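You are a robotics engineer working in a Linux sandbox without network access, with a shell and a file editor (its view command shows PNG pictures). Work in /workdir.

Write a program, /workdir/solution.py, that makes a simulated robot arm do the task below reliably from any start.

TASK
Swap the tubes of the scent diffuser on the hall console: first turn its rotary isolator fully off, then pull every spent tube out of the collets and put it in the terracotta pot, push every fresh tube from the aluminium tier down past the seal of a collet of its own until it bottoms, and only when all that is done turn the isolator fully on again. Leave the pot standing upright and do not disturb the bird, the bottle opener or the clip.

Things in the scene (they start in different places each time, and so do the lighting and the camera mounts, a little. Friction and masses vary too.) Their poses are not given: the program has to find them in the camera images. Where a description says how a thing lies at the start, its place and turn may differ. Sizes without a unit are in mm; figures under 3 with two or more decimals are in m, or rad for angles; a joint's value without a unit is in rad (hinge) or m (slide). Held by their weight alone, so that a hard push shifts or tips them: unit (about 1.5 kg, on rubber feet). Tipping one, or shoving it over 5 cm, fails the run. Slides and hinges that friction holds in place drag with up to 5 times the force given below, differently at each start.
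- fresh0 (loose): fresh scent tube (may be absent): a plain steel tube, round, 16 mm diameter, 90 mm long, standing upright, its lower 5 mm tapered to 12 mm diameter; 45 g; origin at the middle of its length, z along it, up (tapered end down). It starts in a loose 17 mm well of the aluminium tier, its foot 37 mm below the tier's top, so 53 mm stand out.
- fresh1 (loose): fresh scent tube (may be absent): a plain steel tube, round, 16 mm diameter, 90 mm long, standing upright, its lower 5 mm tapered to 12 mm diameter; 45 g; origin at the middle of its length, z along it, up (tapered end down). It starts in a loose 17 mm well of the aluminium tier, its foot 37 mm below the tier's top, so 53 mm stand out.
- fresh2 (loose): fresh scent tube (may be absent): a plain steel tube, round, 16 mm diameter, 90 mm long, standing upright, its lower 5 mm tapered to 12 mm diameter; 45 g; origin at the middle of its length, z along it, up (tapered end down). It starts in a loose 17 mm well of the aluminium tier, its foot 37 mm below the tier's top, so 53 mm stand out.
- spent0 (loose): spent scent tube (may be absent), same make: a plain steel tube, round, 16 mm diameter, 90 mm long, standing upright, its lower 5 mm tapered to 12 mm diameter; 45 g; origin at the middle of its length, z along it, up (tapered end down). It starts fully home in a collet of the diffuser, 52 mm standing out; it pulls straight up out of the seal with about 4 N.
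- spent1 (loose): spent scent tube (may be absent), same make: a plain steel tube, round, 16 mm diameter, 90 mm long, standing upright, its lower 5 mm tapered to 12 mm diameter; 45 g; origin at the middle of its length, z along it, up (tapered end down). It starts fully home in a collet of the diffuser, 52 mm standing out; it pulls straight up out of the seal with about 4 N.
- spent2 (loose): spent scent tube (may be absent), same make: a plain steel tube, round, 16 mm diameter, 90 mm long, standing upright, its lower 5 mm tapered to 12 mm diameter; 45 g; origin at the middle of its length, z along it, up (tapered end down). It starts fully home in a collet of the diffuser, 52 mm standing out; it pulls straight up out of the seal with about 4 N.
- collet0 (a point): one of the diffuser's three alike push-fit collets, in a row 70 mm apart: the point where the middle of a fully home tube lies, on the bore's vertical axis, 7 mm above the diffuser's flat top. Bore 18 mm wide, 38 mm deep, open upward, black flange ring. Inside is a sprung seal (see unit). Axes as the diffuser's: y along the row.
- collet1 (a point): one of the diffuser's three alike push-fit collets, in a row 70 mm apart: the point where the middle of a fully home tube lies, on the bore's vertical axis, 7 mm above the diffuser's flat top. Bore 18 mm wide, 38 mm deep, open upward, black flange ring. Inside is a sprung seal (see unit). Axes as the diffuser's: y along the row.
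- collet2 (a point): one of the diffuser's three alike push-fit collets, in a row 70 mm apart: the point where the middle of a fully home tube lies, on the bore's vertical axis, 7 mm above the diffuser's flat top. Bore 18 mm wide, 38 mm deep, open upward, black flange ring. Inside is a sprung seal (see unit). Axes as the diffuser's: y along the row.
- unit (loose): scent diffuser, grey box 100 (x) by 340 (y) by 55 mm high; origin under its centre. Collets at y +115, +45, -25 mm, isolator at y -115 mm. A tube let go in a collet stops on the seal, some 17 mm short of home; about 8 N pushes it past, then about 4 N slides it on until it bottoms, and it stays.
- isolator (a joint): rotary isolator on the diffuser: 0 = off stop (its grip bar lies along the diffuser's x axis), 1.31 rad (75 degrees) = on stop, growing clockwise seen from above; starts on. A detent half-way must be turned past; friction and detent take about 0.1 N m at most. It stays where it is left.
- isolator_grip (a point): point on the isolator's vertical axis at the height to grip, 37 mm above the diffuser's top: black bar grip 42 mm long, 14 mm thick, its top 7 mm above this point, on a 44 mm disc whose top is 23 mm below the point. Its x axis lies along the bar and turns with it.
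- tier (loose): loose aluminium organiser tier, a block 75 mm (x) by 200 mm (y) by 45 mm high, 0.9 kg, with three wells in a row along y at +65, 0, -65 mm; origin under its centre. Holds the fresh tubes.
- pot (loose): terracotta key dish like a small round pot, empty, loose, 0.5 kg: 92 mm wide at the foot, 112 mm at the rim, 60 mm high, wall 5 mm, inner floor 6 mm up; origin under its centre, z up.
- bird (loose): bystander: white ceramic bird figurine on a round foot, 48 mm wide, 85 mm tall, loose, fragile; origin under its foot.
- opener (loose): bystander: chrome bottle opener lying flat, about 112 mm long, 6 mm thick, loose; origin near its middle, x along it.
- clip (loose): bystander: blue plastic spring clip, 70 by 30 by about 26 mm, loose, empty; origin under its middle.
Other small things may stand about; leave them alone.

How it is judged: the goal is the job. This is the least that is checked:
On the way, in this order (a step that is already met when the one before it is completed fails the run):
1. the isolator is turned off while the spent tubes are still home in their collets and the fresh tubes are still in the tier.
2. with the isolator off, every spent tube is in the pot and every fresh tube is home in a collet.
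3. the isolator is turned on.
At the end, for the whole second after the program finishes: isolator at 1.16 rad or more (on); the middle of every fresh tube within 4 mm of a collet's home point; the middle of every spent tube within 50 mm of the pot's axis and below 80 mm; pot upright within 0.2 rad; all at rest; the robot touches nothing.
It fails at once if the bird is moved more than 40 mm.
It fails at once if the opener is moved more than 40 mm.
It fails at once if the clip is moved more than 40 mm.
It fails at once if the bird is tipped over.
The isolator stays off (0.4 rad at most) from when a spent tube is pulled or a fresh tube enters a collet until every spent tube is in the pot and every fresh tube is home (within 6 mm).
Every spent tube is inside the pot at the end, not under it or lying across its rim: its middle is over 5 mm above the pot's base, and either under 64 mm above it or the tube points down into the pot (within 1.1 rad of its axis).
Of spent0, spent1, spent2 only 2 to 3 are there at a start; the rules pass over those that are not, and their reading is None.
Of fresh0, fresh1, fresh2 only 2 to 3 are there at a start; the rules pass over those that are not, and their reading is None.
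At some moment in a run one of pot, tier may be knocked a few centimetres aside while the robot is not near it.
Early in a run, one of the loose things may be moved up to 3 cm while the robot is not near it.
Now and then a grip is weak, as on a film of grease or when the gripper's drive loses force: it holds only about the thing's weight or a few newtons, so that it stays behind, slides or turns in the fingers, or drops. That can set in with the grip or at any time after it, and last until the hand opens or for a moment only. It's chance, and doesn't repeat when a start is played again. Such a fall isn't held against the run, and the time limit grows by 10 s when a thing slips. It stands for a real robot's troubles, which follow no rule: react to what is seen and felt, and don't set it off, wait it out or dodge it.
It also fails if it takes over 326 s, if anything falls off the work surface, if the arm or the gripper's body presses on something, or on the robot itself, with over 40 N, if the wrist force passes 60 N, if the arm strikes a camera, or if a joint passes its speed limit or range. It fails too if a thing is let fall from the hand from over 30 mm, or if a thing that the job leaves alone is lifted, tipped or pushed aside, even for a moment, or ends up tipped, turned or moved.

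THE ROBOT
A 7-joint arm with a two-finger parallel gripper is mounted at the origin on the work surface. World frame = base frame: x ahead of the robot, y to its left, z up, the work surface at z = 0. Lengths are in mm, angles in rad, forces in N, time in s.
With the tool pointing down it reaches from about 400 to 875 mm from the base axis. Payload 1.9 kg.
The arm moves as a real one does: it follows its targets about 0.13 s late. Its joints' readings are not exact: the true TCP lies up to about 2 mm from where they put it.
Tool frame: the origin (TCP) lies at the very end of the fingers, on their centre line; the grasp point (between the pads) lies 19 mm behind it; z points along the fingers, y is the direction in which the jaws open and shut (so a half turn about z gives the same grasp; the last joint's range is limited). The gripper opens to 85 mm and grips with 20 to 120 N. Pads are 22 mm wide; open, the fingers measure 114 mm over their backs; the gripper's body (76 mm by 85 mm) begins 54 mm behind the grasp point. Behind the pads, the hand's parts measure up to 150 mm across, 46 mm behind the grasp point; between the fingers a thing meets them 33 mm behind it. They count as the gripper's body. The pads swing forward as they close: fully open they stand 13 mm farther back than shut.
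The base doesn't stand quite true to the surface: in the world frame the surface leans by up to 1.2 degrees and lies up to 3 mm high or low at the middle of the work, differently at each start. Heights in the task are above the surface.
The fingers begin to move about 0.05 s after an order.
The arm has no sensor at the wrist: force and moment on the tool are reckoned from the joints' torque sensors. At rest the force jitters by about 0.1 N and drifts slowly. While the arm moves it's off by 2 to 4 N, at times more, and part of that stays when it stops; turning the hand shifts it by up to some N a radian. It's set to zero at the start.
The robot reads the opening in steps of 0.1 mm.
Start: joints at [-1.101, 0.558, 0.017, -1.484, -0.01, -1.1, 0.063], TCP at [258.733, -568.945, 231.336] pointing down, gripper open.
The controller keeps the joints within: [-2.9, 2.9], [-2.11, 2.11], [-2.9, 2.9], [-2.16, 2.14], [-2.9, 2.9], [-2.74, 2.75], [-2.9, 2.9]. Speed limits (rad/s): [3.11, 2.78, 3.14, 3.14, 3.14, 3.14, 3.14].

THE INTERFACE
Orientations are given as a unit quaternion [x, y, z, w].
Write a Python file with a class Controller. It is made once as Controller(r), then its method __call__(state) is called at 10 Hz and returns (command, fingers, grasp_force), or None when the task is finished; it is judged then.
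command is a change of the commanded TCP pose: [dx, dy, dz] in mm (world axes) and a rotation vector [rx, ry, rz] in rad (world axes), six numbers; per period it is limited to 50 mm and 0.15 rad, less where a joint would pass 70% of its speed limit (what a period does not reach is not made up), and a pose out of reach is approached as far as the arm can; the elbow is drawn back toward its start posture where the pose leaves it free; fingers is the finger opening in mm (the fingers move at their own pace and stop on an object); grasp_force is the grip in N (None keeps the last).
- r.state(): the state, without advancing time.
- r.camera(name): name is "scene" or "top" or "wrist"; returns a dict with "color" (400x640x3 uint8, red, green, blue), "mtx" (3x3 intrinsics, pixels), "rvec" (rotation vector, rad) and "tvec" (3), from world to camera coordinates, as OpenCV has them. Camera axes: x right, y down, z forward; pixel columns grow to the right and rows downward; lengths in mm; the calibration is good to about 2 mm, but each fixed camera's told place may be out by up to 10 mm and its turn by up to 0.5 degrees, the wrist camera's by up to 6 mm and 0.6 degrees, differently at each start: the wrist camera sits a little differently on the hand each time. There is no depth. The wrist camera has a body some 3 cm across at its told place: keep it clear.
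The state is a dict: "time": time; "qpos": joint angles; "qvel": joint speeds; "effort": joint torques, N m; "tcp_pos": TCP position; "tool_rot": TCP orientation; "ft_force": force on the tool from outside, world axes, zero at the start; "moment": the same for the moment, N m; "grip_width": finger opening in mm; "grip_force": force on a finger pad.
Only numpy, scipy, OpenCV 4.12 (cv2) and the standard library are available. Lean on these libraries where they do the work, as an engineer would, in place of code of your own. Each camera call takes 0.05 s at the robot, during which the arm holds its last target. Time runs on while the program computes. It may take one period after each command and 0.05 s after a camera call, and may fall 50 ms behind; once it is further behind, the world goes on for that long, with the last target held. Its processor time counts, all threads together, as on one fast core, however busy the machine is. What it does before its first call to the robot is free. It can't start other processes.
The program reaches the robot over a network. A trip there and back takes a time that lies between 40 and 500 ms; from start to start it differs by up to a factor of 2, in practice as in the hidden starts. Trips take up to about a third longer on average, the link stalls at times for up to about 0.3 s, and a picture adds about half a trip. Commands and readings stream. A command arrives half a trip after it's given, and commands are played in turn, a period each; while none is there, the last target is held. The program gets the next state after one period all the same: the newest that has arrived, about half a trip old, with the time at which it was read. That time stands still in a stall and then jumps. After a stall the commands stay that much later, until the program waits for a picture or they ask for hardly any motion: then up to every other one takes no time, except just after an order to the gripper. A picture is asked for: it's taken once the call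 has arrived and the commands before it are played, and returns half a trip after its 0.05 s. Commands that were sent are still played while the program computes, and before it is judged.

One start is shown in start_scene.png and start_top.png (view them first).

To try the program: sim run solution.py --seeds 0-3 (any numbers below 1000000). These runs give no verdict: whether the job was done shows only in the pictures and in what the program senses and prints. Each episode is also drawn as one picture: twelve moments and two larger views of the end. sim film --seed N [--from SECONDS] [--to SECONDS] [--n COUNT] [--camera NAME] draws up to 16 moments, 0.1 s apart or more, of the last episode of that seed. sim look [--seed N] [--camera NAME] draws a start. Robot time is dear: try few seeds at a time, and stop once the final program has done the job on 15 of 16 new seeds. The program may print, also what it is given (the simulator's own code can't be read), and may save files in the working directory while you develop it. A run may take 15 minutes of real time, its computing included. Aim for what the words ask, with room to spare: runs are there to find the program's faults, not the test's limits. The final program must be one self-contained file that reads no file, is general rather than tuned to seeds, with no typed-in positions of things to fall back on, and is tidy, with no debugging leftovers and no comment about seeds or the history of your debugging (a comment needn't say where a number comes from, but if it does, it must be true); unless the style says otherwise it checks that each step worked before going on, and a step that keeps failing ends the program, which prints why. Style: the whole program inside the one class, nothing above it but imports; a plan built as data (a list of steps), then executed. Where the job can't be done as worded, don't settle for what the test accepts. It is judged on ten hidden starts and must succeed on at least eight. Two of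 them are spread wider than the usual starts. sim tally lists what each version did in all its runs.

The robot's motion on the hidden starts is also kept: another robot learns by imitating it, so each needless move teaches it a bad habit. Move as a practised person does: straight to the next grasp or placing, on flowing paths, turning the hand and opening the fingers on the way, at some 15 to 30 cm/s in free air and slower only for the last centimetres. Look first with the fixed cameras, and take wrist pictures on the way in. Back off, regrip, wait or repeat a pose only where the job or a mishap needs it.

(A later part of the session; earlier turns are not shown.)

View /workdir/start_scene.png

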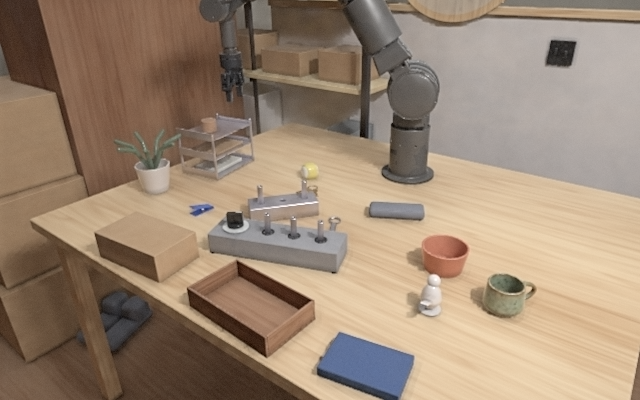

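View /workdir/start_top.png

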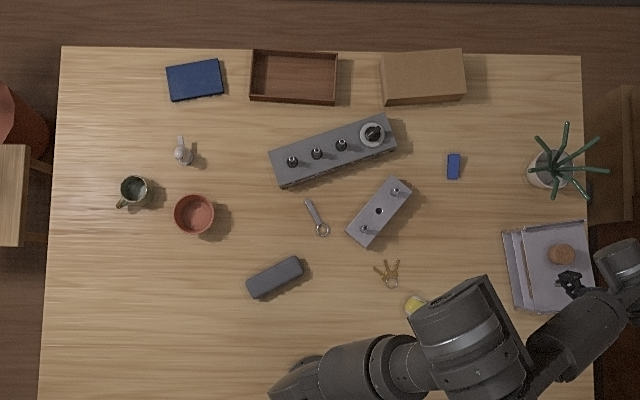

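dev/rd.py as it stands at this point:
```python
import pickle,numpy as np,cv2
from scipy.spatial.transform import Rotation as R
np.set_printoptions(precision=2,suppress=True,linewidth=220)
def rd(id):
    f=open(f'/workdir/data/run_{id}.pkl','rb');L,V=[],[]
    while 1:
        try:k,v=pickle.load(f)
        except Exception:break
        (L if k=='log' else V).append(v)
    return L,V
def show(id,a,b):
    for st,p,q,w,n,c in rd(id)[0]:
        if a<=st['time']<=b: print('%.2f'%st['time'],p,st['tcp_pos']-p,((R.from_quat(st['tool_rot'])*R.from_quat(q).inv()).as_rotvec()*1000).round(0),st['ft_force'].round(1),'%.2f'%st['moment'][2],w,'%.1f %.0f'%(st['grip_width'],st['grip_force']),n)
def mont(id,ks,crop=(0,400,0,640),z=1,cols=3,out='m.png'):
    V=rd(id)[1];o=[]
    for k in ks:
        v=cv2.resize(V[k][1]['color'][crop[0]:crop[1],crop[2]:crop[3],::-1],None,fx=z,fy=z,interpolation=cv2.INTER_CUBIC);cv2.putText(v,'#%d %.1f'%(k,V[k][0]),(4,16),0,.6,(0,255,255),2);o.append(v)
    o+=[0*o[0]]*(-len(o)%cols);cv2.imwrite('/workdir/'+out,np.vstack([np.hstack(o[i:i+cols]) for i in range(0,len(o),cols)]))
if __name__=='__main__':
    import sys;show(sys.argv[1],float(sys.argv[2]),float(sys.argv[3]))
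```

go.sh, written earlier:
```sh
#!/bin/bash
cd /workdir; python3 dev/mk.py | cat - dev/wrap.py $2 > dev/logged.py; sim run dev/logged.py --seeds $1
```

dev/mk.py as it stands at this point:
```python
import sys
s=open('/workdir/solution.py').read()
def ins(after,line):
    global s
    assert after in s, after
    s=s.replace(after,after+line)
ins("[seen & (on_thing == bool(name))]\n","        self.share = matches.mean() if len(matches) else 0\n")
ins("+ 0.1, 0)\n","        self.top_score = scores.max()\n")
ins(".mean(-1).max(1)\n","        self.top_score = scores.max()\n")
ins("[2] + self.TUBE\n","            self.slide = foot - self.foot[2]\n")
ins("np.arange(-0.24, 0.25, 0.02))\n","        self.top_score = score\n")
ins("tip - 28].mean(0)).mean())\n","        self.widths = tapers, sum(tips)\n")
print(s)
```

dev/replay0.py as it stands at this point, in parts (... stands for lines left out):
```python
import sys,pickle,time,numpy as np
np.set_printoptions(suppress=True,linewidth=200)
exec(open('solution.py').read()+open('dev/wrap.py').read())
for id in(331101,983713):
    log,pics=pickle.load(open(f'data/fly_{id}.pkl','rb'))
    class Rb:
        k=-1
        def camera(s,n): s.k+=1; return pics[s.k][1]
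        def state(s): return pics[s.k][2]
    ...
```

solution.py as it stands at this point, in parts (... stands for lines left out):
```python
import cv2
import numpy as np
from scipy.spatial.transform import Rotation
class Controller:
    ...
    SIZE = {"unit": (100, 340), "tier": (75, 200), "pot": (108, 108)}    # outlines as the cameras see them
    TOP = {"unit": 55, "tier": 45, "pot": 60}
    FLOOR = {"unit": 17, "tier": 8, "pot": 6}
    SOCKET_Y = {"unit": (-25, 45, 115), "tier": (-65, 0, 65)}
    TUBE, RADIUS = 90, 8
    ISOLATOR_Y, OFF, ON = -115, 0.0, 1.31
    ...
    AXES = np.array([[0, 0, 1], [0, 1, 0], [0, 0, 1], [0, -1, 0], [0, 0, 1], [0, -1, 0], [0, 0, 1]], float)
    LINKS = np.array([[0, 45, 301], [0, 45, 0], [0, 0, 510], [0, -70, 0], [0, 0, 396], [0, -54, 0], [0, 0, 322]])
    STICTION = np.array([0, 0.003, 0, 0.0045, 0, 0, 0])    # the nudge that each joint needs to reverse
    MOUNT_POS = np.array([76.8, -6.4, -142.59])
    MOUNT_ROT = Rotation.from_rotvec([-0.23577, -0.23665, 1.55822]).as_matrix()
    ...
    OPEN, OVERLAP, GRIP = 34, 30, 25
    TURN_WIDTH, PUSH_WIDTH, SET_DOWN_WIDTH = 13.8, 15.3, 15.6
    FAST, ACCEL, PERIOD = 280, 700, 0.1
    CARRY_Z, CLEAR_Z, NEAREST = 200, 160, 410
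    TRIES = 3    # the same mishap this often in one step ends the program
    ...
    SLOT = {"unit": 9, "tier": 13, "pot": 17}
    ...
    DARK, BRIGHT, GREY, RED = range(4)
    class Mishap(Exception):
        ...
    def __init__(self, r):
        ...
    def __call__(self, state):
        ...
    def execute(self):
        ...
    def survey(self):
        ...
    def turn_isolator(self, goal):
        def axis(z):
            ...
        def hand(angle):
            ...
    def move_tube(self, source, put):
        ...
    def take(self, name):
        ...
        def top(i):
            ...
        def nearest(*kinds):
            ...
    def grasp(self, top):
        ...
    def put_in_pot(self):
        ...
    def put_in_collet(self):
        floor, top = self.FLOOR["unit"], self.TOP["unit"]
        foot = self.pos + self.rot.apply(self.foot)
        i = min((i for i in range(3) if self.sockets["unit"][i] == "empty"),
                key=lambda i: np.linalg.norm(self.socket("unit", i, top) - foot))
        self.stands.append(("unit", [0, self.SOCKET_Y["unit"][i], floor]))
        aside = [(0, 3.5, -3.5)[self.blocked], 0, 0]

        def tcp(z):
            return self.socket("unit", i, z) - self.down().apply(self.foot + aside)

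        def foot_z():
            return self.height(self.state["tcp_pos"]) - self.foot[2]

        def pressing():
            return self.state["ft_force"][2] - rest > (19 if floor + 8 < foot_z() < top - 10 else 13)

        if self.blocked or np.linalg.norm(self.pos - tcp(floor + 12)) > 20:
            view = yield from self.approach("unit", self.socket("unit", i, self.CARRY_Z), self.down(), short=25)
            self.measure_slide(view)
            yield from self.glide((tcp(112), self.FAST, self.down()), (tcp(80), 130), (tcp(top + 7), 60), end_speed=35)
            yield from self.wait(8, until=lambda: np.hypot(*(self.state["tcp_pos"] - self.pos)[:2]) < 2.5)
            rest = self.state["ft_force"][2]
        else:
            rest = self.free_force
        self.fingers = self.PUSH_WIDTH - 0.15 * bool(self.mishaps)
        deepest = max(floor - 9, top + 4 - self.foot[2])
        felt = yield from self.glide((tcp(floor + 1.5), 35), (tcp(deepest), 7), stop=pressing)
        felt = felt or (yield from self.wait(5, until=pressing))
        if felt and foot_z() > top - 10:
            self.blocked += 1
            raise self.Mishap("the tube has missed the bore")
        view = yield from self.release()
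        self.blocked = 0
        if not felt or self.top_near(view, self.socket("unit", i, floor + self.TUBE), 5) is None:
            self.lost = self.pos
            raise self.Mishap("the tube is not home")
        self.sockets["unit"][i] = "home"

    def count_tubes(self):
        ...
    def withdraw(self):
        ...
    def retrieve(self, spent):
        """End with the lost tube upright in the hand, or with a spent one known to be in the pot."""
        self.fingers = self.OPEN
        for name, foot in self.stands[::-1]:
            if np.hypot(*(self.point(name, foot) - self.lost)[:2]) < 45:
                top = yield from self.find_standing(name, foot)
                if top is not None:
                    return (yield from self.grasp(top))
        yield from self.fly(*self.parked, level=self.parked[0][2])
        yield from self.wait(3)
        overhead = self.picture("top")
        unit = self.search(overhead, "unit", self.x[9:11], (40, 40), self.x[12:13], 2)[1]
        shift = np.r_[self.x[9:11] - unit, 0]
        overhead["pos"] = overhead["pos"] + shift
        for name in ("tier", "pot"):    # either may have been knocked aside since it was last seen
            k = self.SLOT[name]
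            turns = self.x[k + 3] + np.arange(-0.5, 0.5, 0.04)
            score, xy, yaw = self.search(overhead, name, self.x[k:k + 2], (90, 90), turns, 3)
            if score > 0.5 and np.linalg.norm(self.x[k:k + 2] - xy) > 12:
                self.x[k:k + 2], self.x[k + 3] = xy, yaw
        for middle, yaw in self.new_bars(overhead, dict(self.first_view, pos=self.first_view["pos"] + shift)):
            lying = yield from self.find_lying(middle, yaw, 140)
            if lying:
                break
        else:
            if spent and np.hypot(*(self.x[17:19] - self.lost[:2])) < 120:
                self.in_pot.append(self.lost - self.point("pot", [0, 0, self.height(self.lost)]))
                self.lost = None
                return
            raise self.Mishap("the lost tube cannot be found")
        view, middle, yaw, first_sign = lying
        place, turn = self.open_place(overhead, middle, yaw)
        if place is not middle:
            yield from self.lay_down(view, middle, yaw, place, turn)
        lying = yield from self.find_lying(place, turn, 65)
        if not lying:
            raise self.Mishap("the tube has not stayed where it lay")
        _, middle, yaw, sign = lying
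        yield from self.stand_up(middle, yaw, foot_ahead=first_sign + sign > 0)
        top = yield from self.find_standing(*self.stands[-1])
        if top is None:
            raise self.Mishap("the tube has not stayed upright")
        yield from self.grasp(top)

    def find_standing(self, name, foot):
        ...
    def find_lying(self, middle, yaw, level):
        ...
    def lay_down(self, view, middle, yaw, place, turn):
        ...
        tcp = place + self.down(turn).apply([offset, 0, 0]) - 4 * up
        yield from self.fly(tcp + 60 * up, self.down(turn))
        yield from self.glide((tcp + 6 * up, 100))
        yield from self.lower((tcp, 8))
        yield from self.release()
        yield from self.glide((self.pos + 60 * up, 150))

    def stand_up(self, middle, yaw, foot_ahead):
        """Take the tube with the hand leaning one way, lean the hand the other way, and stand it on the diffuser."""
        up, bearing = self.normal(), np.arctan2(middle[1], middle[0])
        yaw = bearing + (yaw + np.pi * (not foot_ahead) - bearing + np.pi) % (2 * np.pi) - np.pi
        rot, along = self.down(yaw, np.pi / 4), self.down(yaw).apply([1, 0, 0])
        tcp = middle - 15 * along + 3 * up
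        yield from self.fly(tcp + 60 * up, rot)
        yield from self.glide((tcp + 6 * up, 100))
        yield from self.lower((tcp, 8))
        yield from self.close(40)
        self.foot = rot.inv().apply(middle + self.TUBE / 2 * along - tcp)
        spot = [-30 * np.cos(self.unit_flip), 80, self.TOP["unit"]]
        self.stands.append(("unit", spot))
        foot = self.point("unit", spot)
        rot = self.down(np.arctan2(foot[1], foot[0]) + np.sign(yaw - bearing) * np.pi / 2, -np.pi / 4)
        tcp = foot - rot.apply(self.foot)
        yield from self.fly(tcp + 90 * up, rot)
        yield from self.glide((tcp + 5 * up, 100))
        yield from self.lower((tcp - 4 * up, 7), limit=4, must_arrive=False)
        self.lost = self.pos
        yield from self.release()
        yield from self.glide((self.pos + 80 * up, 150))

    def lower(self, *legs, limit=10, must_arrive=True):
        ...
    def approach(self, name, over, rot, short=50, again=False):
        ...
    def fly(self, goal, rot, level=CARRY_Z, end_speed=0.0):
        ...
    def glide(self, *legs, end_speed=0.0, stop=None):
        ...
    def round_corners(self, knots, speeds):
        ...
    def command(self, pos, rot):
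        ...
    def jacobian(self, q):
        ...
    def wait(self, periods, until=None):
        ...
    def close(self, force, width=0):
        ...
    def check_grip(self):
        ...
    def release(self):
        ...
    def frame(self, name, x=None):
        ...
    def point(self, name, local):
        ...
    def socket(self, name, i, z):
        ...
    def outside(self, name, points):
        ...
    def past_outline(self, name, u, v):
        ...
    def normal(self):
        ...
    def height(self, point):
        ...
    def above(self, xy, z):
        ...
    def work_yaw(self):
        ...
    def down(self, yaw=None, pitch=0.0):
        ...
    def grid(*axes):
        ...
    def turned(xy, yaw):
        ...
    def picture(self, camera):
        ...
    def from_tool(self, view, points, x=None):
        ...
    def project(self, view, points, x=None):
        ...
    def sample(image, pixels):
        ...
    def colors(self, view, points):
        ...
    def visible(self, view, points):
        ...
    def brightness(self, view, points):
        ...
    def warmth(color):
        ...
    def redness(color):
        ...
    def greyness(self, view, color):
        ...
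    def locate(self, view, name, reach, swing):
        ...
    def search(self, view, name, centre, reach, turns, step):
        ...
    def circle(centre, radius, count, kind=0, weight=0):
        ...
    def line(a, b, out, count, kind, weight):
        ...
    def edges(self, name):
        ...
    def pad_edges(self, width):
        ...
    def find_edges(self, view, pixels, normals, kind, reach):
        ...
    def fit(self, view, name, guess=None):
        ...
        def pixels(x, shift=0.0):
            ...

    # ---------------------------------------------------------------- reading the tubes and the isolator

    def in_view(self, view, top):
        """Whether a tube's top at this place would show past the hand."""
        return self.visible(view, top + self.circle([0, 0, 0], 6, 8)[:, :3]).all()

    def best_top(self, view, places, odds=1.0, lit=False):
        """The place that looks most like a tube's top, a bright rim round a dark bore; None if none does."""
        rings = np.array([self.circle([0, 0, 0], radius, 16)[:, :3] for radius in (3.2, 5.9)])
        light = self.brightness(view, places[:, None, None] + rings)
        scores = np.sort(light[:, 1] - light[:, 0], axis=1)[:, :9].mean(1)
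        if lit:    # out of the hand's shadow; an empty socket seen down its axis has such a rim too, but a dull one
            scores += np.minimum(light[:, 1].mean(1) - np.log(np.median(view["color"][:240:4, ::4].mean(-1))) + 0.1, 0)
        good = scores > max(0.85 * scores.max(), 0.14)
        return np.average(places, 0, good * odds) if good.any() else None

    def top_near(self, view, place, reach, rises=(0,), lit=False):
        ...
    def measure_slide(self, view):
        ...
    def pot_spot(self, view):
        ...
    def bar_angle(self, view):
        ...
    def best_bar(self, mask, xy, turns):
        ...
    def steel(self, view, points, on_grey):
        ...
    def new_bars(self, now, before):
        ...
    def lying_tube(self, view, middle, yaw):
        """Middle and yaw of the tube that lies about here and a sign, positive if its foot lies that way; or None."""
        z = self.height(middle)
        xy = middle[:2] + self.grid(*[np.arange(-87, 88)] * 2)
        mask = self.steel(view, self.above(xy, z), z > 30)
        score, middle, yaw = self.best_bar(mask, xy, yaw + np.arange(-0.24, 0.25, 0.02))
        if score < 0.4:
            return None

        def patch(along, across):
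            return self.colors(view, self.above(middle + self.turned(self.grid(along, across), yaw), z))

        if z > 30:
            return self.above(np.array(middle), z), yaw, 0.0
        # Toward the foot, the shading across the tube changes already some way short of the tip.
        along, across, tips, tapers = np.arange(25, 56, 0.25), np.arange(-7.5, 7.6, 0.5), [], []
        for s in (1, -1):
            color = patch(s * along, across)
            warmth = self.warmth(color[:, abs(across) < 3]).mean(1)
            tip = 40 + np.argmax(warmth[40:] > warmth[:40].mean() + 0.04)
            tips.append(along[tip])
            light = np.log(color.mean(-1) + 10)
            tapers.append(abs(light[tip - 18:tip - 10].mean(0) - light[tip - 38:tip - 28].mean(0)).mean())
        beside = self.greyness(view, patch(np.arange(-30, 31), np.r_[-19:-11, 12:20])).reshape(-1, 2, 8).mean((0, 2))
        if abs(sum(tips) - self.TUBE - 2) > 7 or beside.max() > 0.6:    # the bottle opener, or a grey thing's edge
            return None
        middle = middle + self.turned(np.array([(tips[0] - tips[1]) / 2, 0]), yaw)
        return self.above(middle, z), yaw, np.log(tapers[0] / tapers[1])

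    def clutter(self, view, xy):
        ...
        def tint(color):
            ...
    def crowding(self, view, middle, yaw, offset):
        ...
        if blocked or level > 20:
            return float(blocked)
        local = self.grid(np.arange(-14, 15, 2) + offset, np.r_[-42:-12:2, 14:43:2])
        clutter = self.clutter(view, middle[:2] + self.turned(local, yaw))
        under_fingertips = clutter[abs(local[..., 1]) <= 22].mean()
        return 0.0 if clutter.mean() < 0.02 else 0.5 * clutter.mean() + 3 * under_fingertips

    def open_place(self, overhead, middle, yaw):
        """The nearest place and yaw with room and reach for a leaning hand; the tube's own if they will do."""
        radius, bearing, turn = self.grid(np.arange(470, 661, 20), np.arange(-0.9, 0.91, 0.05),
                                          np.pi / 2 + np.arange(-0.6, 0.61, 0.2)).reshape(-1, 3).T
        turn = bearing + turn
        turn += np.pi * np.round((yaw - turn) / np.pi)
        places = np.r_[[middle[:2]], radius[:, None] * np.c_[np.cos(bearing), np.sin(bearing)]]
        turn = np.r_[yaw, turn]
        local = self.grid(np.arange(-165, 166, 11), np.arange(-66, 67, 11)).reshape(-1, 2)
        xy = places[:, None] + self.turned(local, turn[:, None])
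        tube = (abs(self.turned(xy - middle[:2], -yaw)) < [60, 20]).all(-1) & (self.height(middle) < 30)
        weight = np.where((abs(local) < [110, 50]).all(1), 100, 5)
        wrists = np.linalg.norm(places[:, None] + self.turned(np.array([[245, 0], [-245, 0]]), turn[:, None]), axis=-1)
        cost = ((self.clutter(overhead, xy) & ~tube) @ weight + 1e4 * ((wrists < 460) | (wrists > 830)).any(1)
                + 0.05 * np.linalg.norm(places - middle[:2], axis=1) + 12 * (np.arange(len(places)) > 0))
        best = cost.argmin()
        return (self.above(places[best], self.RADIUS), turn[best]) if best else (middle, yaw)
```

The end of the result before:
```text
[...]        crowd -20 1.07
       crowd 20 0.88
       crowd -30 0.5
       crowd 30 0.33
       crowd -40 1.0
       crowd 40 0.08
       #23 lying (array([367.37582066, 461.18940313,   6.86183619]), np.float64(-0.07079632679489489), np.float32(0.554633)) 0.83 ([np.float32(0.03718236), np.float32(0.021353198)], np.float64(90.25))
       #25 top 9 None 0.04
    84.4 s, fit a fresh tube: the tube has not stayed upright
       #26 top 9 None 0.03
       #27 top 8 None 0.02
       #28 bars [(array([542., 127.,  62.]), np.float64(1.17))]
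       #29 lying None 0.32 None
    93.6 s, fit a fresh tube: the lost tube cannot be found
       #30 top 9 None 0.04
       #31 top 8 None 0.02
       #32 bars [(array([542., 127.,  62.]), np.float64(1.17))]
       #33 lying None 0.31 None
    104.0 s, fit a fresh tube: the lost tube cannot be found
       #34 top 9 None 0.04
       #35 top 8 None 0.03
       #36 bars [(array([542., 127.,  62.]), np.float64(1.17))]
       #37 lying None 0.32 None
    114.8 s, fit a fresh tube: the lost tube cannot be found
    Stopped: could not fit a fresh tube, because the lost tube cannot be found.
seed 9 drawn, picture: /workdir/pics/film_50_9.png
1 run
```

```bash
cd /workdir && cd dev; python3 -c "
import rd
rd.mont(876880,[21,22,23,24,25,29],(0,400,60,580),1.2,3,'m.png')"; cd ..; python3 dev/rd.py 876880 78.5 84 | cut -c1-140
```

View /workdir/m.png

```text
78.53 [530.58 116.01 204.02] [-21.19  29.58   1.18] [-101. -106.   90.] [-0.8 -0.  -4.1] 0.07 0 13.3 39 move_tube/retrieve/stand_up/fly/glid
78.62 [530.54 115.99 200.49] [-14.67  16.81   4.08] [-64. -61.  53.] [-2.5  0.5 -3.2] 0.19 0 13.3 39 move_tube/retrieve/stand_up/glide
78.72 [530.43 115.94 191.23] [-10.71   9.12  13.14] [-40. -34.  31.] [-2.6 -0.2 -4.4] 0.15 0 13.3 39 move_tube/retrieve/stand_up/glide
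78.83 [530.32 115.88 181.33] [-6.    3.63 24.15] [-18. -11.  12.] [-2.2  0.2 -2.6] 0.12 0 13.3 39 move_tube/retrieve/stand_up/glide
78.93 [530.21 115.83 171.43] [-3.56  1.01 31.56] [-6.  1.  3.] [-0.7 -0.9 -2.2] -0.00 0 13.3 39 move_tube/retrieve/stand_up/glide
79.03 [530.1  115.77 161.53] [-2.49  1.31 37.9 ] [1. 6. 1.] [-2.7 -0.8 -1.7] 0.06 0 13.3 39 move_tube/retrieve/stand_up/glide
79.13 [529.98 115.71 151.63] [ 2.08  1.51 39.19] [ 2. -1. -3.] [-0.9 -0.3 -1.7] 0.02 0 13.3 39 move_tube/retrieve/stand_up/glide
79.22 [529.87 115.66 141.73] [ 2.3   2.01 39.48] [ 4. -0. -5.] [-3.  -0.2 -3.3] 0.11 0 13.3 39 move_tube/retrieve/stand_up/glide
79.32 [529.76 115.6  131.82] [ 1.6   1.45 39.18] [ 3.  2. -4.] [-1.6  0.3 -1.8] 0.10 0 13.3 39 move_tube/retrieve/stand_up/glide
79.43 [529.65 115.55 122.57] [ 1.13  0.73 36.2 ] [ 1.  2. -3.] [-2.4 -0.8 -1.2] 0.04 0 13.3 39 move_tube/retrieve/stand_up/glide
79.53 [529.61 115.53 119.03] [ 0.86  0.36 29.63] [ 0.  2. -3.] [-0.1 -1.7 -2.9] -0.09 0 13.3 39 move_tube/retrieve/stand_up/glide
79.62 [529.61 115.53 119.03] [ 0.63  0.14 20.45] [-0.  2. -2.] [-0.9 -2.1 -2.1] -0.09 0 13.3 39 move_tube/retrieve/stand_up/lower/wait
79.72 [529.61 115.53 119.03] [ 0.39 -0.02 11.44] [-0.  2. -2.] [-0.9 -0.3 -1.9] 0.02 0 13.3 39 move_tube/retrieve/stand_up/lower/wait
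79.83 [529.61 115.53 119.03] [-0.2  -0.07  2.47] [-0.  4. -2.] [-2.3 -0.6 -1.6] 0.06 0 13.3 39 move_tube/retrieve/stand_up/lower/wait
79.93 [529.61 115.53 119.03] [-0.33 -0.12 -0.22] [-0.  4. -1.] [-2.9 -0.9 -2.8] 0.07 0 13.3 39 move_tube/retrieve/stand_up/lower/wait
80.02 [529.61 115.52 118.63] [-0.23 -0.14 -0.32] [0. 3. 0.] [-3.  -0.1 -1.9] 0.12 0 13.3 39 move_tube/retrieve/stand_up/lower/glide
80.13 [529.6  115.52 117.95] [-0.4  -0.07 -0.26] [ 0.  4. -0.] [-2.3  0.7 -1.5] 0.14 0 13.3 39 move_tube/retrieve/stand_up/lower/glide
80.22 [529.59 115.52 117.26] [-0.57 -0.02 -0.01] [ 0.  5. -0.] [-1.7  0.6 -2. ] 0.10 0 13.3 39 move_tube/retrieve/stand_up/lower/glide
80.33 [529.59 115.51 116.58] [-0.54 -0.05  0.63] [ 0.  5. -1.] [-1.8  0.4 -1.9] 0.10 0 13.3 39 move_tube/retrieve/stand_up/lower/glide
80.42 [529.58 115.51 115.9 ] [-0.25 -0.12  1.62] [-0.  4. -1.] [-1.3  0.6 -1.6] 0.09 0 13.3 39 move_tube/retrieve/stand_up/lower/glide
80.53 [529.57 115.5  115.21] [-0.03 -0.18  2.21] [-1.  3. -1.] [-1.8  0.5 -1.5] 0.11 0 13.3 39 move_tube/retrieve/stand_up/lower/glide
80.62 [529.56 115.5  114.53] [ 0.02 -0.21  2.45] [-1.  2. -1.] [-1.7  0.9 -1.3] 0.12 0 13.3 39 move_tube/retrieve/stand_up/lower/glide
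80.73 [529.56 115.5  113.85] [ 0.1  -0.23  2.6 ] [-1.  2. -1.] [-1.7  1.3 -1.3] 0.16 0 13.3 39 move_tube/retrieve/stand_up/lower/glide
80.83 [529.55 115.49 113.16] [ 0.17 -0.25  2.8 ] [-1.  2. -1.] [-1.8  0.9 -1.5] 0.13 0 13.3 39 move_tube/retrieve/stand_up/lower/glide
80.92 [529.54 115.49 112.48] [ 0.24 -0.27  3.11] [-1.  1. -1.] [-2.   0.4 -1.2] 0.11 0 13.3 39 move_tube/retrieve/stand_up/lower/glide
81.03 [529.53 115.48 111.8 ] [ 0.34 -0.3   3.31] [-1.  1. -1.] [-2.1  1.  -1.5] 0.16 0 13.3 39 move_tube/retrieve/stand_up/lower/glide
81.13 [529.53 115.48 111.12] [ 0.44 -0.33  3.53] [-2.  0. -1.] [-2.4  0.9 -1.1] 0.15 0 13.3 39 move_tube/retrieve/stand_up/lower/glide
81.22 [529.52 115.48 110.43] [ 0.54 -0.36  3.84] [-2. -0. -1.] [-2.4  1.1 -0.7] 0.16 0 13.3 39 move_tube/retrieve/stand_up/lower/glide
81.33 [529.51 115.47 110.03] [ 0.64 -0.38  3.84] [-2. -1. -1.] [-2.4  1.3 -0.4] 0.18 0 13.3 39 move_tube/retrieve/stand_up/lower/glide
81.43 [529.51 115.47 110.03] [ 0.69 -0.4   3.25] [-2. -1. -1.] [-1.9  1.1  2. ] 0.15 34 13.3 39 move_tube/retrieve/stand_up/release/wait
81.53 [529.51 115.47 110.03] [0.56 0.37 3.02] [ 1.  1. -1.] [-1.1 -0.3 12.5] 0.06 34 13.3 40 move_tube/retrieve/stand_up/release/wait
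81.62 [529.55 115.49 113.26] [ 0.5   0.73 -0.31] [ 3.  1. -1.] [-0.9 -1.1 16.5] 0.07 34 13.3 40 move_tube/retrieve/stand_up/glide
81.98 [529.65 115.54 122.41] [ -0.03  -0.31 -12.12] [-1.  2. -1.] [-0.8  0.2 -2.4] 0.04 34 34.0 0 move_tube/retrieve/stand_up/glide
82.08 [529.81 115.62 136.06] [ -0.21  -0.46 -25.85] [-1.  2. -1.] [-0.6  0.4 -2.5] 0.05 34 34.0 0 move_tube/retrieve/stand_up/glide
82.18 [529.97 115.7  150.03] [ -0.17  -0.61 -39.08] [-2.  4. -3.] [-1.7  0.1 -4.7] 0.07 34 34.0 0 move_tube/retrieve/stand_up/glide
82.27 [530.12 115.78 164.  ] [ -0.29  -0.63 -48.24] [-2.  4. -4.] [-2.  -0.6 -5.6] 0.03 34 34.0 0 move_tube/retrieve/stand_up/glide
82.38 [530.28 115.86 177.65] [ -2.15  -0.31 -48.78] [-1.  7. -2.] [-1.6 -1.4 -5.9] -0.01 34 34.0 0 move_tube/retrieve/stand_up/glide
82.48 [530.38 115.92 186.8 ] [ -1.29  -0.43 -43.15] [-1.  4. -2.] [-1.7  0.9 -3.4] 0.13 34 34.0 0 move_tube/retrieve/stand_up/glide
82.58 [530.42 115.93 190.02] [ -0.5   -0.43 -31.5 ] [-2.  2. -2.] [-1.2 -0.6 -5.6] 0.02 34 34.0 0 move_tube/retrieve/stand_up/glide
82.68 [530.38 115.98 190.77] [ -0.12  -0.38 -18.43] [  7.  15. -31.] [-2.4  0.1 -4.3] 0.11 34 34.0 0 move_tube/retrieve/find_standing/approa
82.78 [530.33 116.02 191.52] [ 0.3 -0.4 -8.2] [ 15.  28. -60.] [-2.4 -2.2 -5. ] -0.03 34 34.0 0 move_tube/retrieve/find_standing/approach/fl
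82.88 [530.24 116.1  193.12] [ 0.5  -0.58 -4.35] [  33.   57. -122.] [-1.9 -1.5 -3.8] -0.01 34 34.0 0 move_tube/retrieve/find_standing/appro
82.98 [530.11 116.23 195.48] [ 0.4  -1.86 -5.14] [  53.   97. -200.] [-2.2 -0.7 -3.9] 0.05 34 34.0 0 move_tube/retrieve/find_standing/approa
83.08 [529.96 116.38 198.21] [ 0.82 -3.65 -7.61] [  77.  137. -284.] [-2.6 -1.3 -3.6] 0.06 34 34.0 0 move_tube/retrieve/find_standing/approa
83.17 [529.8  116.54 200.97] [ 0.73 -4.7  -9.72] [  95.  168. -348.] [-2.3 -0.8 -4.2] 0.08 34 34.0 0 move_tube/retrieve/find_standing/approa
83.28 [529.65 116.69 203.73] [  0.64  -4.47 -10.5 ] [ 103.  180. -375.] [-1.1 -1.7 -3.5] -0.01 34 34.0 0 move_tube/retrieve/find_standing/ap
83.38 [529.49 116.84 206.5 ] [  0.71  -4.12 -10.73] [ 106.  185. -386.] [-1.5 -1.1 -5.9] 0.05 34 34.0 0 move_tube/retrieve/find_standing/app
83.47 [529.34 116.99 209.26] [  0.82  -3.79 -10.91] [ 110.  190. -398.] [ 0.2 -0.9 -4.3] -0.03 34 34.0 0 move_tube/retrieve/find_standing/ap
83.58 [529.18 117.14 212.02] [  0.9   -3.59 -10.84] [ 110.  190. -398.] [-0.4  0.2 -3.3] 0.04 34 34.0 0 move_tube/retrieve/find_standing/app
83.68 [529.03 117.3  214.78] [ -0.01  -3.53 -10.29] [ 107.  188. -388.] [-0.1  0.2 -3.6] 0.02 34 34.0 0 move_tube/retrieve/find_standing/app
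83.78 [528.87 117.45 217.55] [ 0.56 -3.57 -9.3 ] [ 107.  188. -388.] [-0.4  0.5 -4. ] 0.01 34 34.0 0 move_tube/retrieve/find_standing/approa
83.88 [528.72 117.6  220.31] [ 4.65 -3.34 -7.37] [ 110.  181. -389.] [-1.2  1.4 -1.7] 0.10 34 34.0 0 move_tube/retrieve/find_standing/approa
83.98 [528.56 117.75 223.07] [ 3.35 -3.07 -7.82] [ 109.  183. -389.] [-0.4  2.  -2.9] -0.03 34 34.0 0 move_tube/retrieve/find_standing/appro
```

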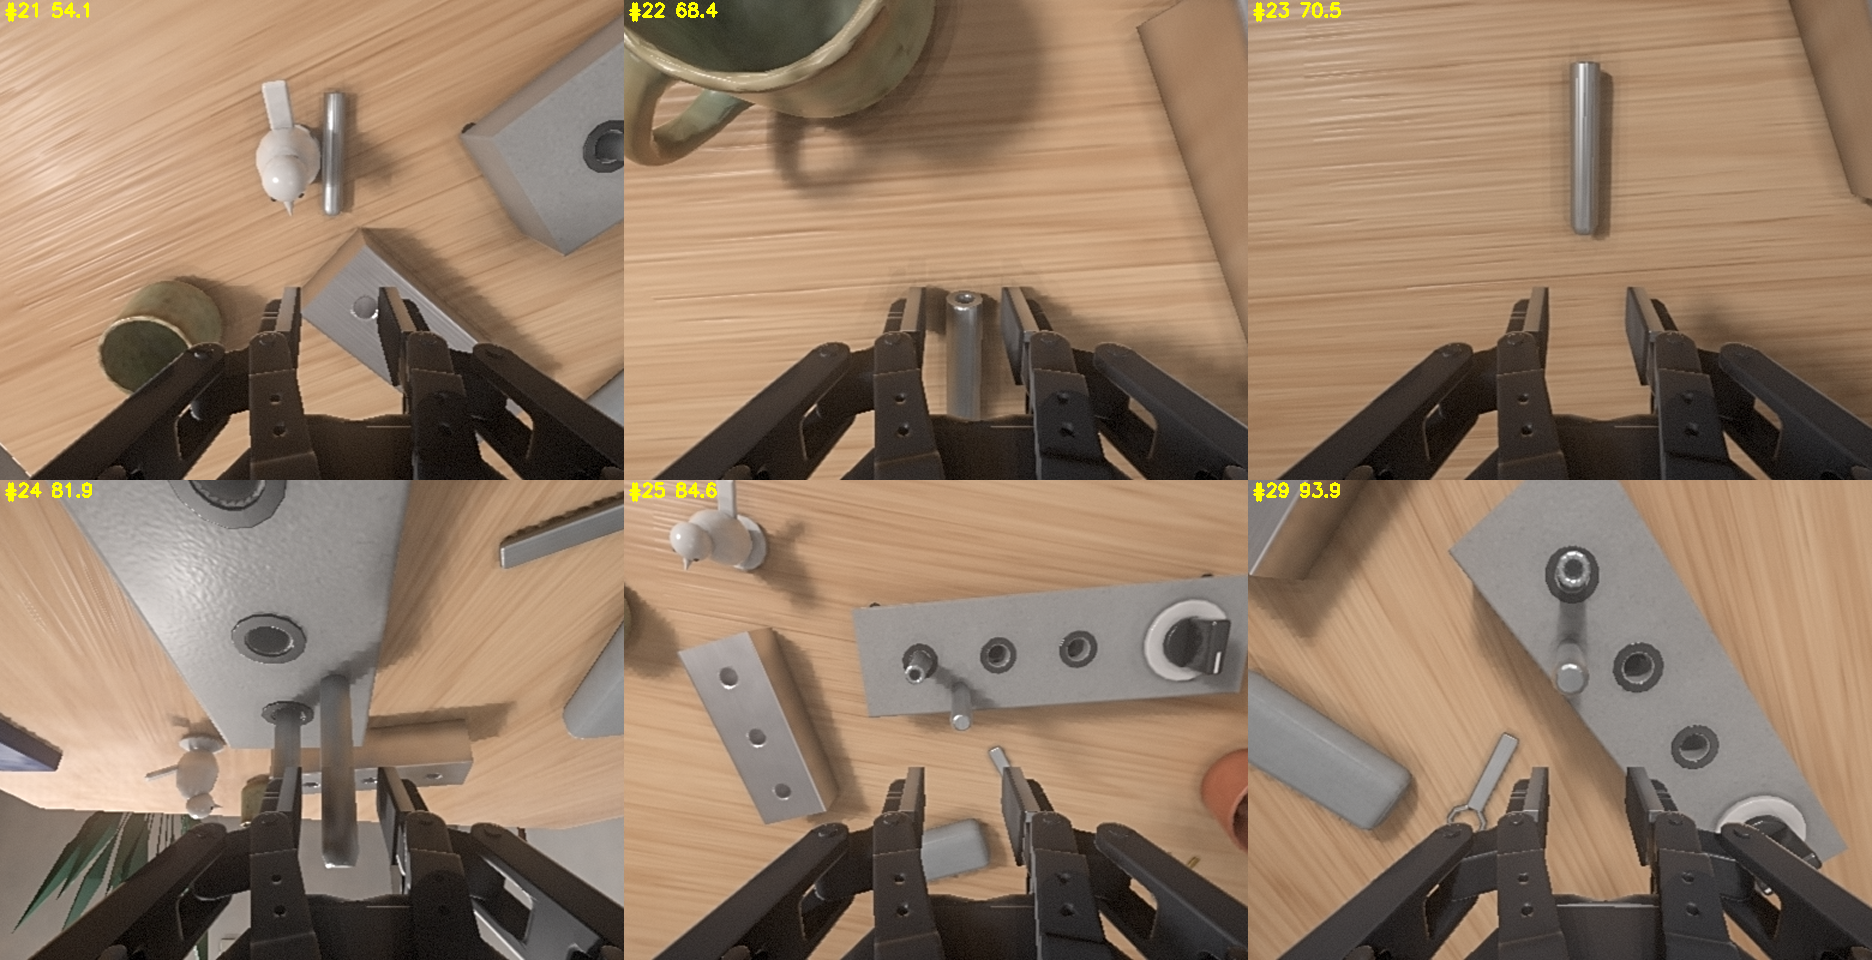

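```bash
cd /workdir && python3 - <<'E'
s=open('solution.py').read()
def rep(a,b):
    global s
    assert s.count(a)==1,a
    s=s.replace(a,b)
rep("view, middle, yaw, first_sign = lying","view, middle, yaw = lying")
rep("        _, middle, yaw, sign = lying\n        yield from self.stand_up(middle, yaw, foot_ahead=first_sign + sign > 0)\n",
"        _, middle, yaw = lying\n        top_ahead = yield from self.ends_in_bore(middle, yaw)\n        yield from self.stand_up(middle, yaw + np.pi * top_ahead)\n")
rep('''    def stand_up(self, middle, yaw, foot_ahead):
        """Take the tube with the hand leaning one way, lean the hand the other way, and stand it on the diffuser."""
''','''    def ends_in_bore(self, middle, yaw):
        """Look aslant at the end of a lying tube that points toward yaw: the top has a bore, the foot is closed."""
        face, around = self.down(yaw, np.pi / 2), np.arange(-4, 4.1, 0.5)
        end = middle + face.apply([0, 0, self.TUBE / 2])
        yield from self.glide((end + 65 * self.normal(), self.FAST, self.down(yaw, -np.pi / 4)))
        yield from self.wait(2)
        places = end + face.apply(self.grid(around, around, [0]).reshape(-1, 3))
        return self.best_top(self.picture("wrist"), places, face=face) is not None

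    def stand_up(self, middle, yaw):
        """Take a tube whose foot lies toward yaw with the hand leaning, lean the other way, stand it on the unit."""
''')
rep("(yaw + np.pi * (not foot_ahead) - bearing + np.pi)","(yaw - bearing + np.pi)")
rep("yield from self.fly(tcp + 60 * up, rot)","yield from self.fly(tcp + 60 * up, rot, level=0)")
rep("def best_top(self, view, places, odds=1.0, lit=False):","def best_top(self, view, places, odds=1.0, lit=False, face=Rotation.identity()):")
rep("np.array([self.circle([0, 0, 0], radius, 16)[:, :3] for radius in (3.2, 5.9)])","np.array([face.apply(self.circle([0, 0, 0], radius, 16)[:, :3]) for radius in (3.2, 5.9)])")
a=s.index('        """Middle and yaw of the tube that lies about here');b=s.index("\n",a)
s=s[:a]+'        """Middle and yaw of the tube that lies about here, or None."""'+s[b:]
a=s.index("        if z > 30:\n");b=s.index("        beside = self.greyness")
s=s[:a]+"""        if z > 30:
            return self.above(np.array(middle), z), yaw
        along, tips = np.arange(25, 56, 0.25), []
        for s in (1, -1):
            warmth = self.warmth(patch(s * along, np.arange(-2.5, 2.6, 0.5))).mean(1)
            tips.append(along[40 + np.argmax(warmth[40:] > warmth[:40].mean() + 0.04)])
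"""+s[b:]
rep("yaw, np.log(tapers[0] / tapers[1])","yaw")
open('solution.py','w').write(s)
s=open('dev/mk.py').read();s=s.replace('''ins("tip - 28].mean(0)).mean())\\n","        self.widths = tapers, sum(tips)\\n")\n''','');open('dev/mk.py','w').write(s)
s=open('dev/wrap.py').read().replace("    def open_place(","    def stand_up(s,*a):\n        print('   #%d bore score %.2f'%(len(s._views)-1,s.top_score)); return super().stand_up(*a)\n    def open_place(");open('dev/wrap.py','w').write(s)
E
awk 'length>120' solution.py; dev/go.sh 9 dev/t_inject.py | grep -v " unit \| tier \|slide\|top 5\|crowd"; sim tally | tail -4
```

```text
seed 9: ran (18.27 s, 0.16 s of it while the program computed)
  peaks (forces smoothed over 0.04 s; joint_speed as a share of its limit): {'wrist_N': 23.4, 'joint_speed': 0.24}
  printed:
    id 876880
    0.0 #1 None 1.00 [-0.08 -1.93  1.72 -0.  ] [-1. -1.  1.  0.  0.] 0.0
       bar 0.003 0.71
    10.1 s, put a spent tube in the pot: the tube has slipped out of the fingers
       #5 top 8 [1.8 2.1 2.5] 0.65
    13.0 s, put a spent tube in the pot: the tube has slipped out of the fingers
       #6 top 8 [1.4 1.6 2.8] 0.66
    DROP 16.35
    16.9 s, put a spent tube in the pot: the tube has slipped out of the fingers
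    Stopped: could not put a spent tube in the pot, because the tube has slipped out of the fingers.
seed 9 drawn, picture: /workdir/pics/film_51_9.png
1 run
version 18, dev/logged.py: 1 runs, on seeds 9; peak wrist force 24 N, highest fall 0 mm, largest shift of a thing to be left alone 0 mm
version 19, dev/logged.py: 1 runs, on seeds 9; peak wrist force 34 N, highest fall 59 mm, largest shift of a thing to be left alone 64 mm
version 20, dev/logged.py: 1 runs, on seeds 9; peak wrist force 23 N, highest fall 109 mm, largest shift of a thing to be left alone 0 mm
The program as it stands hasn't run.
```

```bash
cd /workdir && python3 dev/rd.py 876880 8.9 15.8 | cut -c1-130
```

```text
8.92 [587.29  24.66  75.68] [-0.04 -0.42 17.45] [ 0.  1. -2.] [-1.2  3.2 -0.4] -0.22 34 34.0 0 move_tube/take/grasp/close/wait
9.02 [587.29  24.66  75.68] [-0.18 -0.66  7.5 ] [ 0.  2. -3.] [-1.5  4.2 -0.7] -0.28 0 34.0 0 move_tube/take/grasp/close/wait
9.12 [587.29  24.66  75.68] [-0.66 -0.68  0.99] [ 0.  3. -2.] [-2.6  2.5  1. ] -0.10 0 34.0 0 move_tube/take/grasp/close/wait
9.21 [587.29  24.66  75.68] [-0.75 -0.53 -0.63] [ 0.  3. -1.] [-2.3  3.1  2.1] -0.15 0 33.4 0 move_tube/take/grasp/close/wait
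9.32 [587.29  24.66  75.68] [-1.12 -0.45 -0.53] [ 0.  2. -1.] [-2.1  3.7  1.3] -0.20 0 18.1 0 move_tube/take/grasp/close/wait
9.42 [587.32  24.67  79.29] [-1.67 -0.72 -4.02] [-0.  3. -1.] [-0.2  3.   1.2] -0.20 0 15.1 27 move_tube/put_in_pot/approach/fly/g
9.52 [587.4   24.7   88.05] [ -2.05  -0.66 -12.72] [-0.  2. -0.] [ 1.1  1.9 -2.4] -0.18 0 15.1 27 move_tube/put_in_pot/approach/fl
9.62 [587.48  24.74  97.8 ] [ -2.81  -0.87 -22.73] [-0.  3. -0.] [-0.1  1.5  3. ] -0.16 0 15.1 27 move_tube/put_in_pot/approach/fl
9.71 [587.57  24.77 107.55] [ -0.65  -0.46 -31.23] [ 1. -1. -1.] [-4.2  1.7 -2.5] -0.04 0 15.1 26 move_tube/put_in_pot/approach/fl
9.81 [587.66  24.81 117.6 ] [  1.31   0.08 -36.21] [ 1. -1. -0.] [-2.7  2.6 -4.3] -0.12 0 15.0 24 move_tube/put_in_pot/approach/fl
9.92 [587.79  24.86 132.7 ] [  0.72  -0.01 -41.63] [ 1. -0. -0.] [-1.9  3.7 -5.6] -0.25 0 14.7 24 move_tube/put_in_pot/approach/fl
9.99 [587.98  24.94 153.4 ] [  0.36  -0.12 -54.33] [ 1. -1. -0.] [-2.2  4.1 -7. ] -0.24 0 14.1 24 move_tube/put_in_pot/approach/fl
10.11 [587.98  24.94 156.31] [  0.32  -0.21 -44.86] [ 1. -1.  0.] [-2.8  3.3 -2.3] -0.15 34 3.8 0 move_tube/retrieve/find_standing
10.22 [587.73  24.82 164.89] [  0.12  -0.19 -40.44] [ 0.  1. -0.] [-2.9  3.6 -3.7] -0.17 34 0.0 0 move_tube/retrieve/find_standing
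10.32 [587.05  24.5  178.85] [  0.71   0.16 -37.78] [ 0.  1. -0.] [-2.7  3.6 -2.6] -0.19 34 1.3 0 move_tube/retrieve/find_standing
10.41 [586.49  24.23 190.68] [  2.78   0.58 -36.53] [ 1. -4.  0.] [-2.   3.5 -1.6] -0.19 34 14.5 0 move_tube/retrieve/find_standin
10.52 [586.86  24.36 178.53] [  1.24   0.31 -17.29] [ 0. -2. -0.] [-2.2  4.1 -4.2] -0.25 34 30.7 0 move_tube/retrieve/grasp/glide
10.90 [587.42  24.56 160.48] [-0.32 -0.55 31.6 ] [ 0. -4. -0.] [-2.3  3.8 -2.3] -0.21 34 34.0 0 move_tube/retrieve/grasp/glide
10.98 [588.05  24.79 139.82] [-1.11 -0.75 52.27] [ 0. -5.  0.] [-2.  4. -2.] -0.26 34 34.0 0 move_tube/retrieve/grasp/glide
11.08 [588.24  24.86 124.13] [ 0.4  -0.65 63.64] [ 0. -8.  0.] [-3.2  2.1  1.5] -0.01 34 34.0 0 move_tube/retrieve/grasp/glide
11.19 [588.12  24.83 110.44] [-0.25 -0.65 58.98] [-0. -2. -0.] [-2.   3.7  1. ] -0.23 34 34.0 0 move_tube/retrieve/grasp/glide
11.30 [588.    24.8  100.22] [-0.19 -0.35 50.05] [-0.  2. -0.] [-3.4  3.1  0.5] -0.10 34 34.0 0 move_tube/retrieve/grasp/glide
11.40 [587.88  24.77  90.11] [ 1.03 -0.08 43.45] [ 0.  1. -0.] [-1.8  2.8  0.4] -0.15 34 34.0 0 move_tube/retrieve/grasp/glide
11.49 [587.77  24.74  81.44] [ 1.57  0.01 38.53] [ 0.  1. -0.] [-2.3  3.3  0.1] -0.17 34 34.0 0 move_tube/retrieve/grasp/glide
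11.60 [587.74  24.73  78.38] [ 1.13 -0.04 28.08] [ 0.  1. -0.] [-2.   2.6  0.4] -0.14 34 34.0 0 move_tube/retrieve/grasp/glide
11.69 [587.74  24.73  78.38] [ 0.86 -0.11 18.71] [ 0.  0. -0.] [-2.7  3.5 -0.8] -0.18 34 34.0 0 move_tube/retrieve/grasp/close/wai
11.80 [587.74  24.73  78.38] [ 0.52 -0.17  8.63] [ 0.  0. -0.] [-2.3  4.4 -0.4] -0.27 0 34.0 0 move_tube/retrieve/grasp/close/wait
11.90 [587.74  24.73  78.38] [-0.15 -0.23  1.98] [ 0.  2. -0.] [-2.3  1.1 -0.4] 0.02 0 34.0 0 move_tube/retrieve/grasp/close/wait
11.98 [587.74  24.73  78.38] [-0.29 -0.27 -0.08] [ 0.  2. -0.] [-1.7  1.8 -1.1] -0.08 0 34.0 0 move_tube/retrieve/grasp/close/wait
12.10 [587.74  24.73  78.38] [-0.16 -0.28 -0.09] [ 0.  1. -0.] [-1.9  1.5 -0.8] -0.04 0 18.1 0 move_tube/retrieve/grasp/close/wait
12.12 [587.78  24.74  81.99] [-0.23 -0.3  -3.69] [0. 1. 0.] [-2.   1.5 -0.1] -0.05 0 15.8 2 move_tube/put_in_pot/approach/fly/glid
12.29 [587.88  24.77  90.77] [ -0.71  -0.14 -12.44] [1. 1. 0.] [-0.3  2.6 -7.2] -0.15 0 14.8 31 move_tube/put_in_pot/approach/fly/
12.38 [588.    24.8  100.53] [ -0.93  -0.25 -22.1 ] [0. 1. 0.] [-1.1  2.7 -2.1] -0.15 0 15.4 15 move_tube/put_in_pot/approach/fly/
12.50 [588.11  24.83 110.29] [ -1.19  -0.38 -31.78] [0. 1. 0.] [-1.3  2.7 -0.4] -0.12 0 15.9 1 move_tube/put_in_pot/approach/fly/g
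12.60 [588.23  24.86 120.36] [ -0.98  -0.36 -40.23] [ 0.  1. -0.] [-1.3  3.7 -2.4] -0.21 0 15.9 1 move_tube/put_in_pot/approach/fl
12.70 [588.41  24.91 135.52] [ -0.5   -0.34 -47.68] [ 0.  1. -0.] [-1.   3.5 -1.5] -0.20 0 15.9 1 move_tube/put_in_pot/approach/fl
12.78 [588.65  24.98 156.07] [ -0.43  -0.41 -59.61] [ 0.  0. -0.] [-4.   3.5 -3.6] -0.06 0 15.9 1 move_tube/put_in_pot/approach/fl
12.90 [588.37  24.21 173.  ] [  0.09   0.32 -64.11] [ 0. -1. -0.] [-2.   1.9 -1.6] -0.07 0 12.3 0 move_tube/put_in_pot/approach/fl
12.99 [588.14  24.17 175.21] [  0.2    0.27 -56.65] [ 0. -0. -0.] [-2.4  2.5 -3.5] -0.11 34 0.3 0 move_tube/retrieve/find_standing
13.10 [587.46  24.07 181.66] [  0.55   0.41 -48.36] [ 0.  2. -0.] [-1.9  3.3 -3.3] -0.19 34 0.0 0 move_tube/retrieve/find_standing
13.20 [586.51  23.91 190.86] [  1.79   0.62 -39.19] [0. 2. 0.] [-2.9  2.3 -3.7] -0.07 34 0.0 0 move_tube/retrieve/find_standing/ap
13.30 [586.9   24.09 178.72] [ 2.19  0.53 -9.77] [ 1. -3.  1.] [-2.7  2.4 -1.9] -0.08 34 7.2 0 move_tube/retrieve/grasp/glide
13.75 [587.5   24.36 160.69] [-0.7  -1.1  30.59] [ 1. -2. -1.] [-1.8  2.6 -4.2] -0.14 34 34.0 0 move_tube/retrieve/grasp/glide
13.85 [588.16  24.66 140.07] [-1.49 -1.41 51.19] [ 1. -3. -1.] [-1.6  2.6 -4.2] -0.15 34 34.0 0 move_tube/retrieve/grasp/glide
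13.93 [588.35  24.77 124.41] [-0.22 -0.88 64.94] [ 1. -6.  0.] [-2.4  2.  -0.5] -0.04 34 34.0 0 move_tube/retrieve/grasp/glide
14.04 [588.2   24.73 110.74] [ 0.62 -0.8  62.57] [ 0. -5.  1.] [-2.   2.9 -0.1] -0.19 34 34.0 0 move_tube/retrieve/grasp/glide
14.15 [588.05  24.7  100.53] [ 1.45 -0.03 51.72] [ 1. -3. -0.] [-1.5  3.4  0.8] -0.22 34 34.0 0 move_tube/retrieve/grasp/glide
14.25 [587.91  24.66  90.43] [ 2.6   0.31 44.27] [ 1. -2.  0.] [-2.5  4.   0.6] -0.22 34 34.0 0 move_tube/retrieve/grasp/glide
14.35 [587.78  24.63  81.78] [ 3.23  0.43 38.37] [ 1. -3.  0.] [-2.1  3.2 -1.3] -0.17 34 34.0 0 move_tube/retrieve/grasp/glide
14.43 [587.74  24.62  78.72] [ 2.59  0.29 30.84] [ 1. -3.  0.] [-1.2  1.7  0.7] -0.09 34 34.0 0 move_tube/retrieve/grasp/glide
14.54 [587.74  24.62  78.72] [ 1.63  0.07 18.94] [ 1. -2.  0.] [-2.2  3.6  0.7] -0.20 34 34.0 0 move_tube/retrieve/grasp/close/wai
14.65 [587.74  24.62  78.72] [ 0.88 -0.09  8.4 ] [ 0. -1. -0.] [-1.4  2.1 -0.1] -0.12 0 34.0 0 move_tube/retrieve/grasp/close/wait
14.74 [587.74  24.62  78.72] [ 0.06 -0.19  2.21] [ 0.  1. -0.] [-2.7  3.3  0.4] -0.16 0 34.0 0 move_tube/retrieve/grasp/close/wait
14.85 [587.74  24.62  78.72] [-0.08 -0.25 -0.02] [ 0.  1. -0.] [-3.3  3.9  0.2] -0.17 0 31.5 0 move_tube/retrieve/grasp/close/wait
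14.95 [587.79  24.63  82.33] [ 0.07 -0.26 -3.59] [ 0.  0. -0.] [-3.   4.   0.4] -0.21 0 16.9 0 move_tube/put_in_pot/approach/fly/g
15.05 [587.92  24.66  91.1 ] [ -0.09  -0.24 -12.28] [0. 0. 0.] [-3.3  5.1  5. ] -0.21 0 14.8 31 move_tube/put_in_pot/approach/fly/
15.15 [588.05  24.7  100.86] [ -0.27  -0.33 -22.01] [-0.  0.  1.] [-2.7  5.6  2.8] -0.26 0 14.8 31 move_tube/put_in_pot/approach/f
15.25 [588.19  24.73 110.61] [ -0.44  -0.17 -31.31] [ 1. -0. -0.] [-3.1  4.6 -7.7] -0.19 0 14.8 30 move_tube/put_in_pot/approach/f
15.35 [588.34  24.77 120.68] [ -1.59  -0.14 -36.27] [ 1.  2. -0.] [  0.9   3.2 -12.4] -0.23 0 14.8 30 move_tube/put_in_pot/approac
15.43 [588.55  24.82 135.81] [ -1.4  -0.2 -43.2] [1. 2. 0.] [ -0.7   5.3 -11.9] -0.30 0 14.8 30 move_tube/put_in_pot/approach/fly/
15.55 [588.84  24.9  156.34] [ -0.92  -0.81 -50.45] [-0.  0. -0.] [-0.7  1.9 -3.9] -0.13 0 14.8 30 move_tube/put_in_pot/approach/f
15.64 [588.61  24.15 173.22] [ -0.32  -0.04 -57.61] [-0. -1. -0.] [-1.   3.2 -2.6] -0.23 0 14.8 30 move_tube/put_in_pot/approach/f
15.73 [585.6   18.74 187.84] [  2.44   5.48 -61.47] [-0.  1.  0.] [-1.   5.3 -3.4] -0.39 0 14.8 30 move_tube/put_in_pot/approach/f
```

```bash
cd /workdir && sed -i 's/TRIES = 3 /TRIES = 5 /; s/(0, 3.5, -3.5)\[self.blocked\]/(0, 3.5, -3.5)[self.blocked % 3]/' solution.py && dev/go.sh 9 dev/t_inject.py | grep -v " unit \| tier \|slide\|top 5\|crowd"
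```

```text
seed 9: ran (135.49 s, 0.68 s of it while the program computed)
  peaks (forces smoothed over 0.04 s; joint_speed as a share of its limit): {'wrist_N': 28.36, 'joint_speed': 0.59}
  printed:
    id 876880
    0.0 #1 None 1.00 [-0.08 -1.93  1.72 -0.  ] [-1. -1.  1.  0.  0.] 0.0
       bar -0.012 0.69
    DROP 10.6917
    11.2 s, put a spent tube in the pot: the tube has slipped out of the fingers
       #5 bars [(array([ 497., -135.,    8.]), np.float64(1.04)), (array([ 248., -258.,   10.]), np.float64(-2.36)), (array([ 260., -279.,   10.]), np.float64(-2.36))]
       #6 lying (array([ 493.27332158, -135.49440099,    8.06619148]), np.float64(1.0)) 0.76 None
       open (array([341.88548255, 430.8298003 ,   7.54712288]), np.float64(-0.27079632679489496))
       #8 lying (array([343.2447385 , 431.72228209,   7.60663041]), np.float64(-0.2907963267948951)) 0.84 None
       #9 bore score 0.04
       #11 top 9 [0.5 2.7 0. ] 0.6
    48.6 #12 pot 0.87 [ 463.45 -232.      0.      0.  ] [-5. -1.  1. -9. -3.] -1.3
       spot [-26.  -0.   0.]
       #13 top 7 [-0.7 -0.9  0. ] 0.68
    56.6 #15 pot 0.91 [ 462.92 -232.19    0.      0.  ] [ -5.  -1.   1. -10.  -3.] -1.3
       spot [0. 0. 0.]
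       #16 top 7 [-2.1 -0.3 -0. ] 0.83
    63.3 s, put a spent tube in the pot: the tube has slipped out of the fingers
       #18 top 8 [0.8 2.1 2.9] 0.54
    67.7 #19 pot 0.85 [ 462.29 -232.05    0.      0.  ] [ -6.  -1.   1. -12.  -4.] -1.3
       spot [26. -0.  0.]
       #20 top 7 [-0. -1.  0.] 0.84
    DROP 76.45
    77.2 s, fit a fresh tube: the tube has slipped out of the fingers
       #24 top 8 None 0.07
       #25 bars [(array([562., 132.,  62.]), np.float64(1.69))]
       #26 lying (array([558.74532083, 130.50237358,  61.63169786]), np.float64(1.7899999999999998)) 0.49 None
       open (array([354.31768191, 446.49633849,   7.9204674 ]), np.float64(3.0707963267948983))
       #28 lying (array([353.0687117 , 446.51900639,   7.92698649]), np.float64(3.0507963267948983)) 0.81 None
       #29 bore score 0.02
       #31 top 9 [ 2.5 -0.4  0. ] 0.72
       bar 1.308 0.95
    Done at 134.0 s: 3 spent tubes in the pot, 2 fresh ones home, the isolator at 1.31 rad.
seed 9 drawn, picture: /workdir/pics/film_52_9.png
1 run
```

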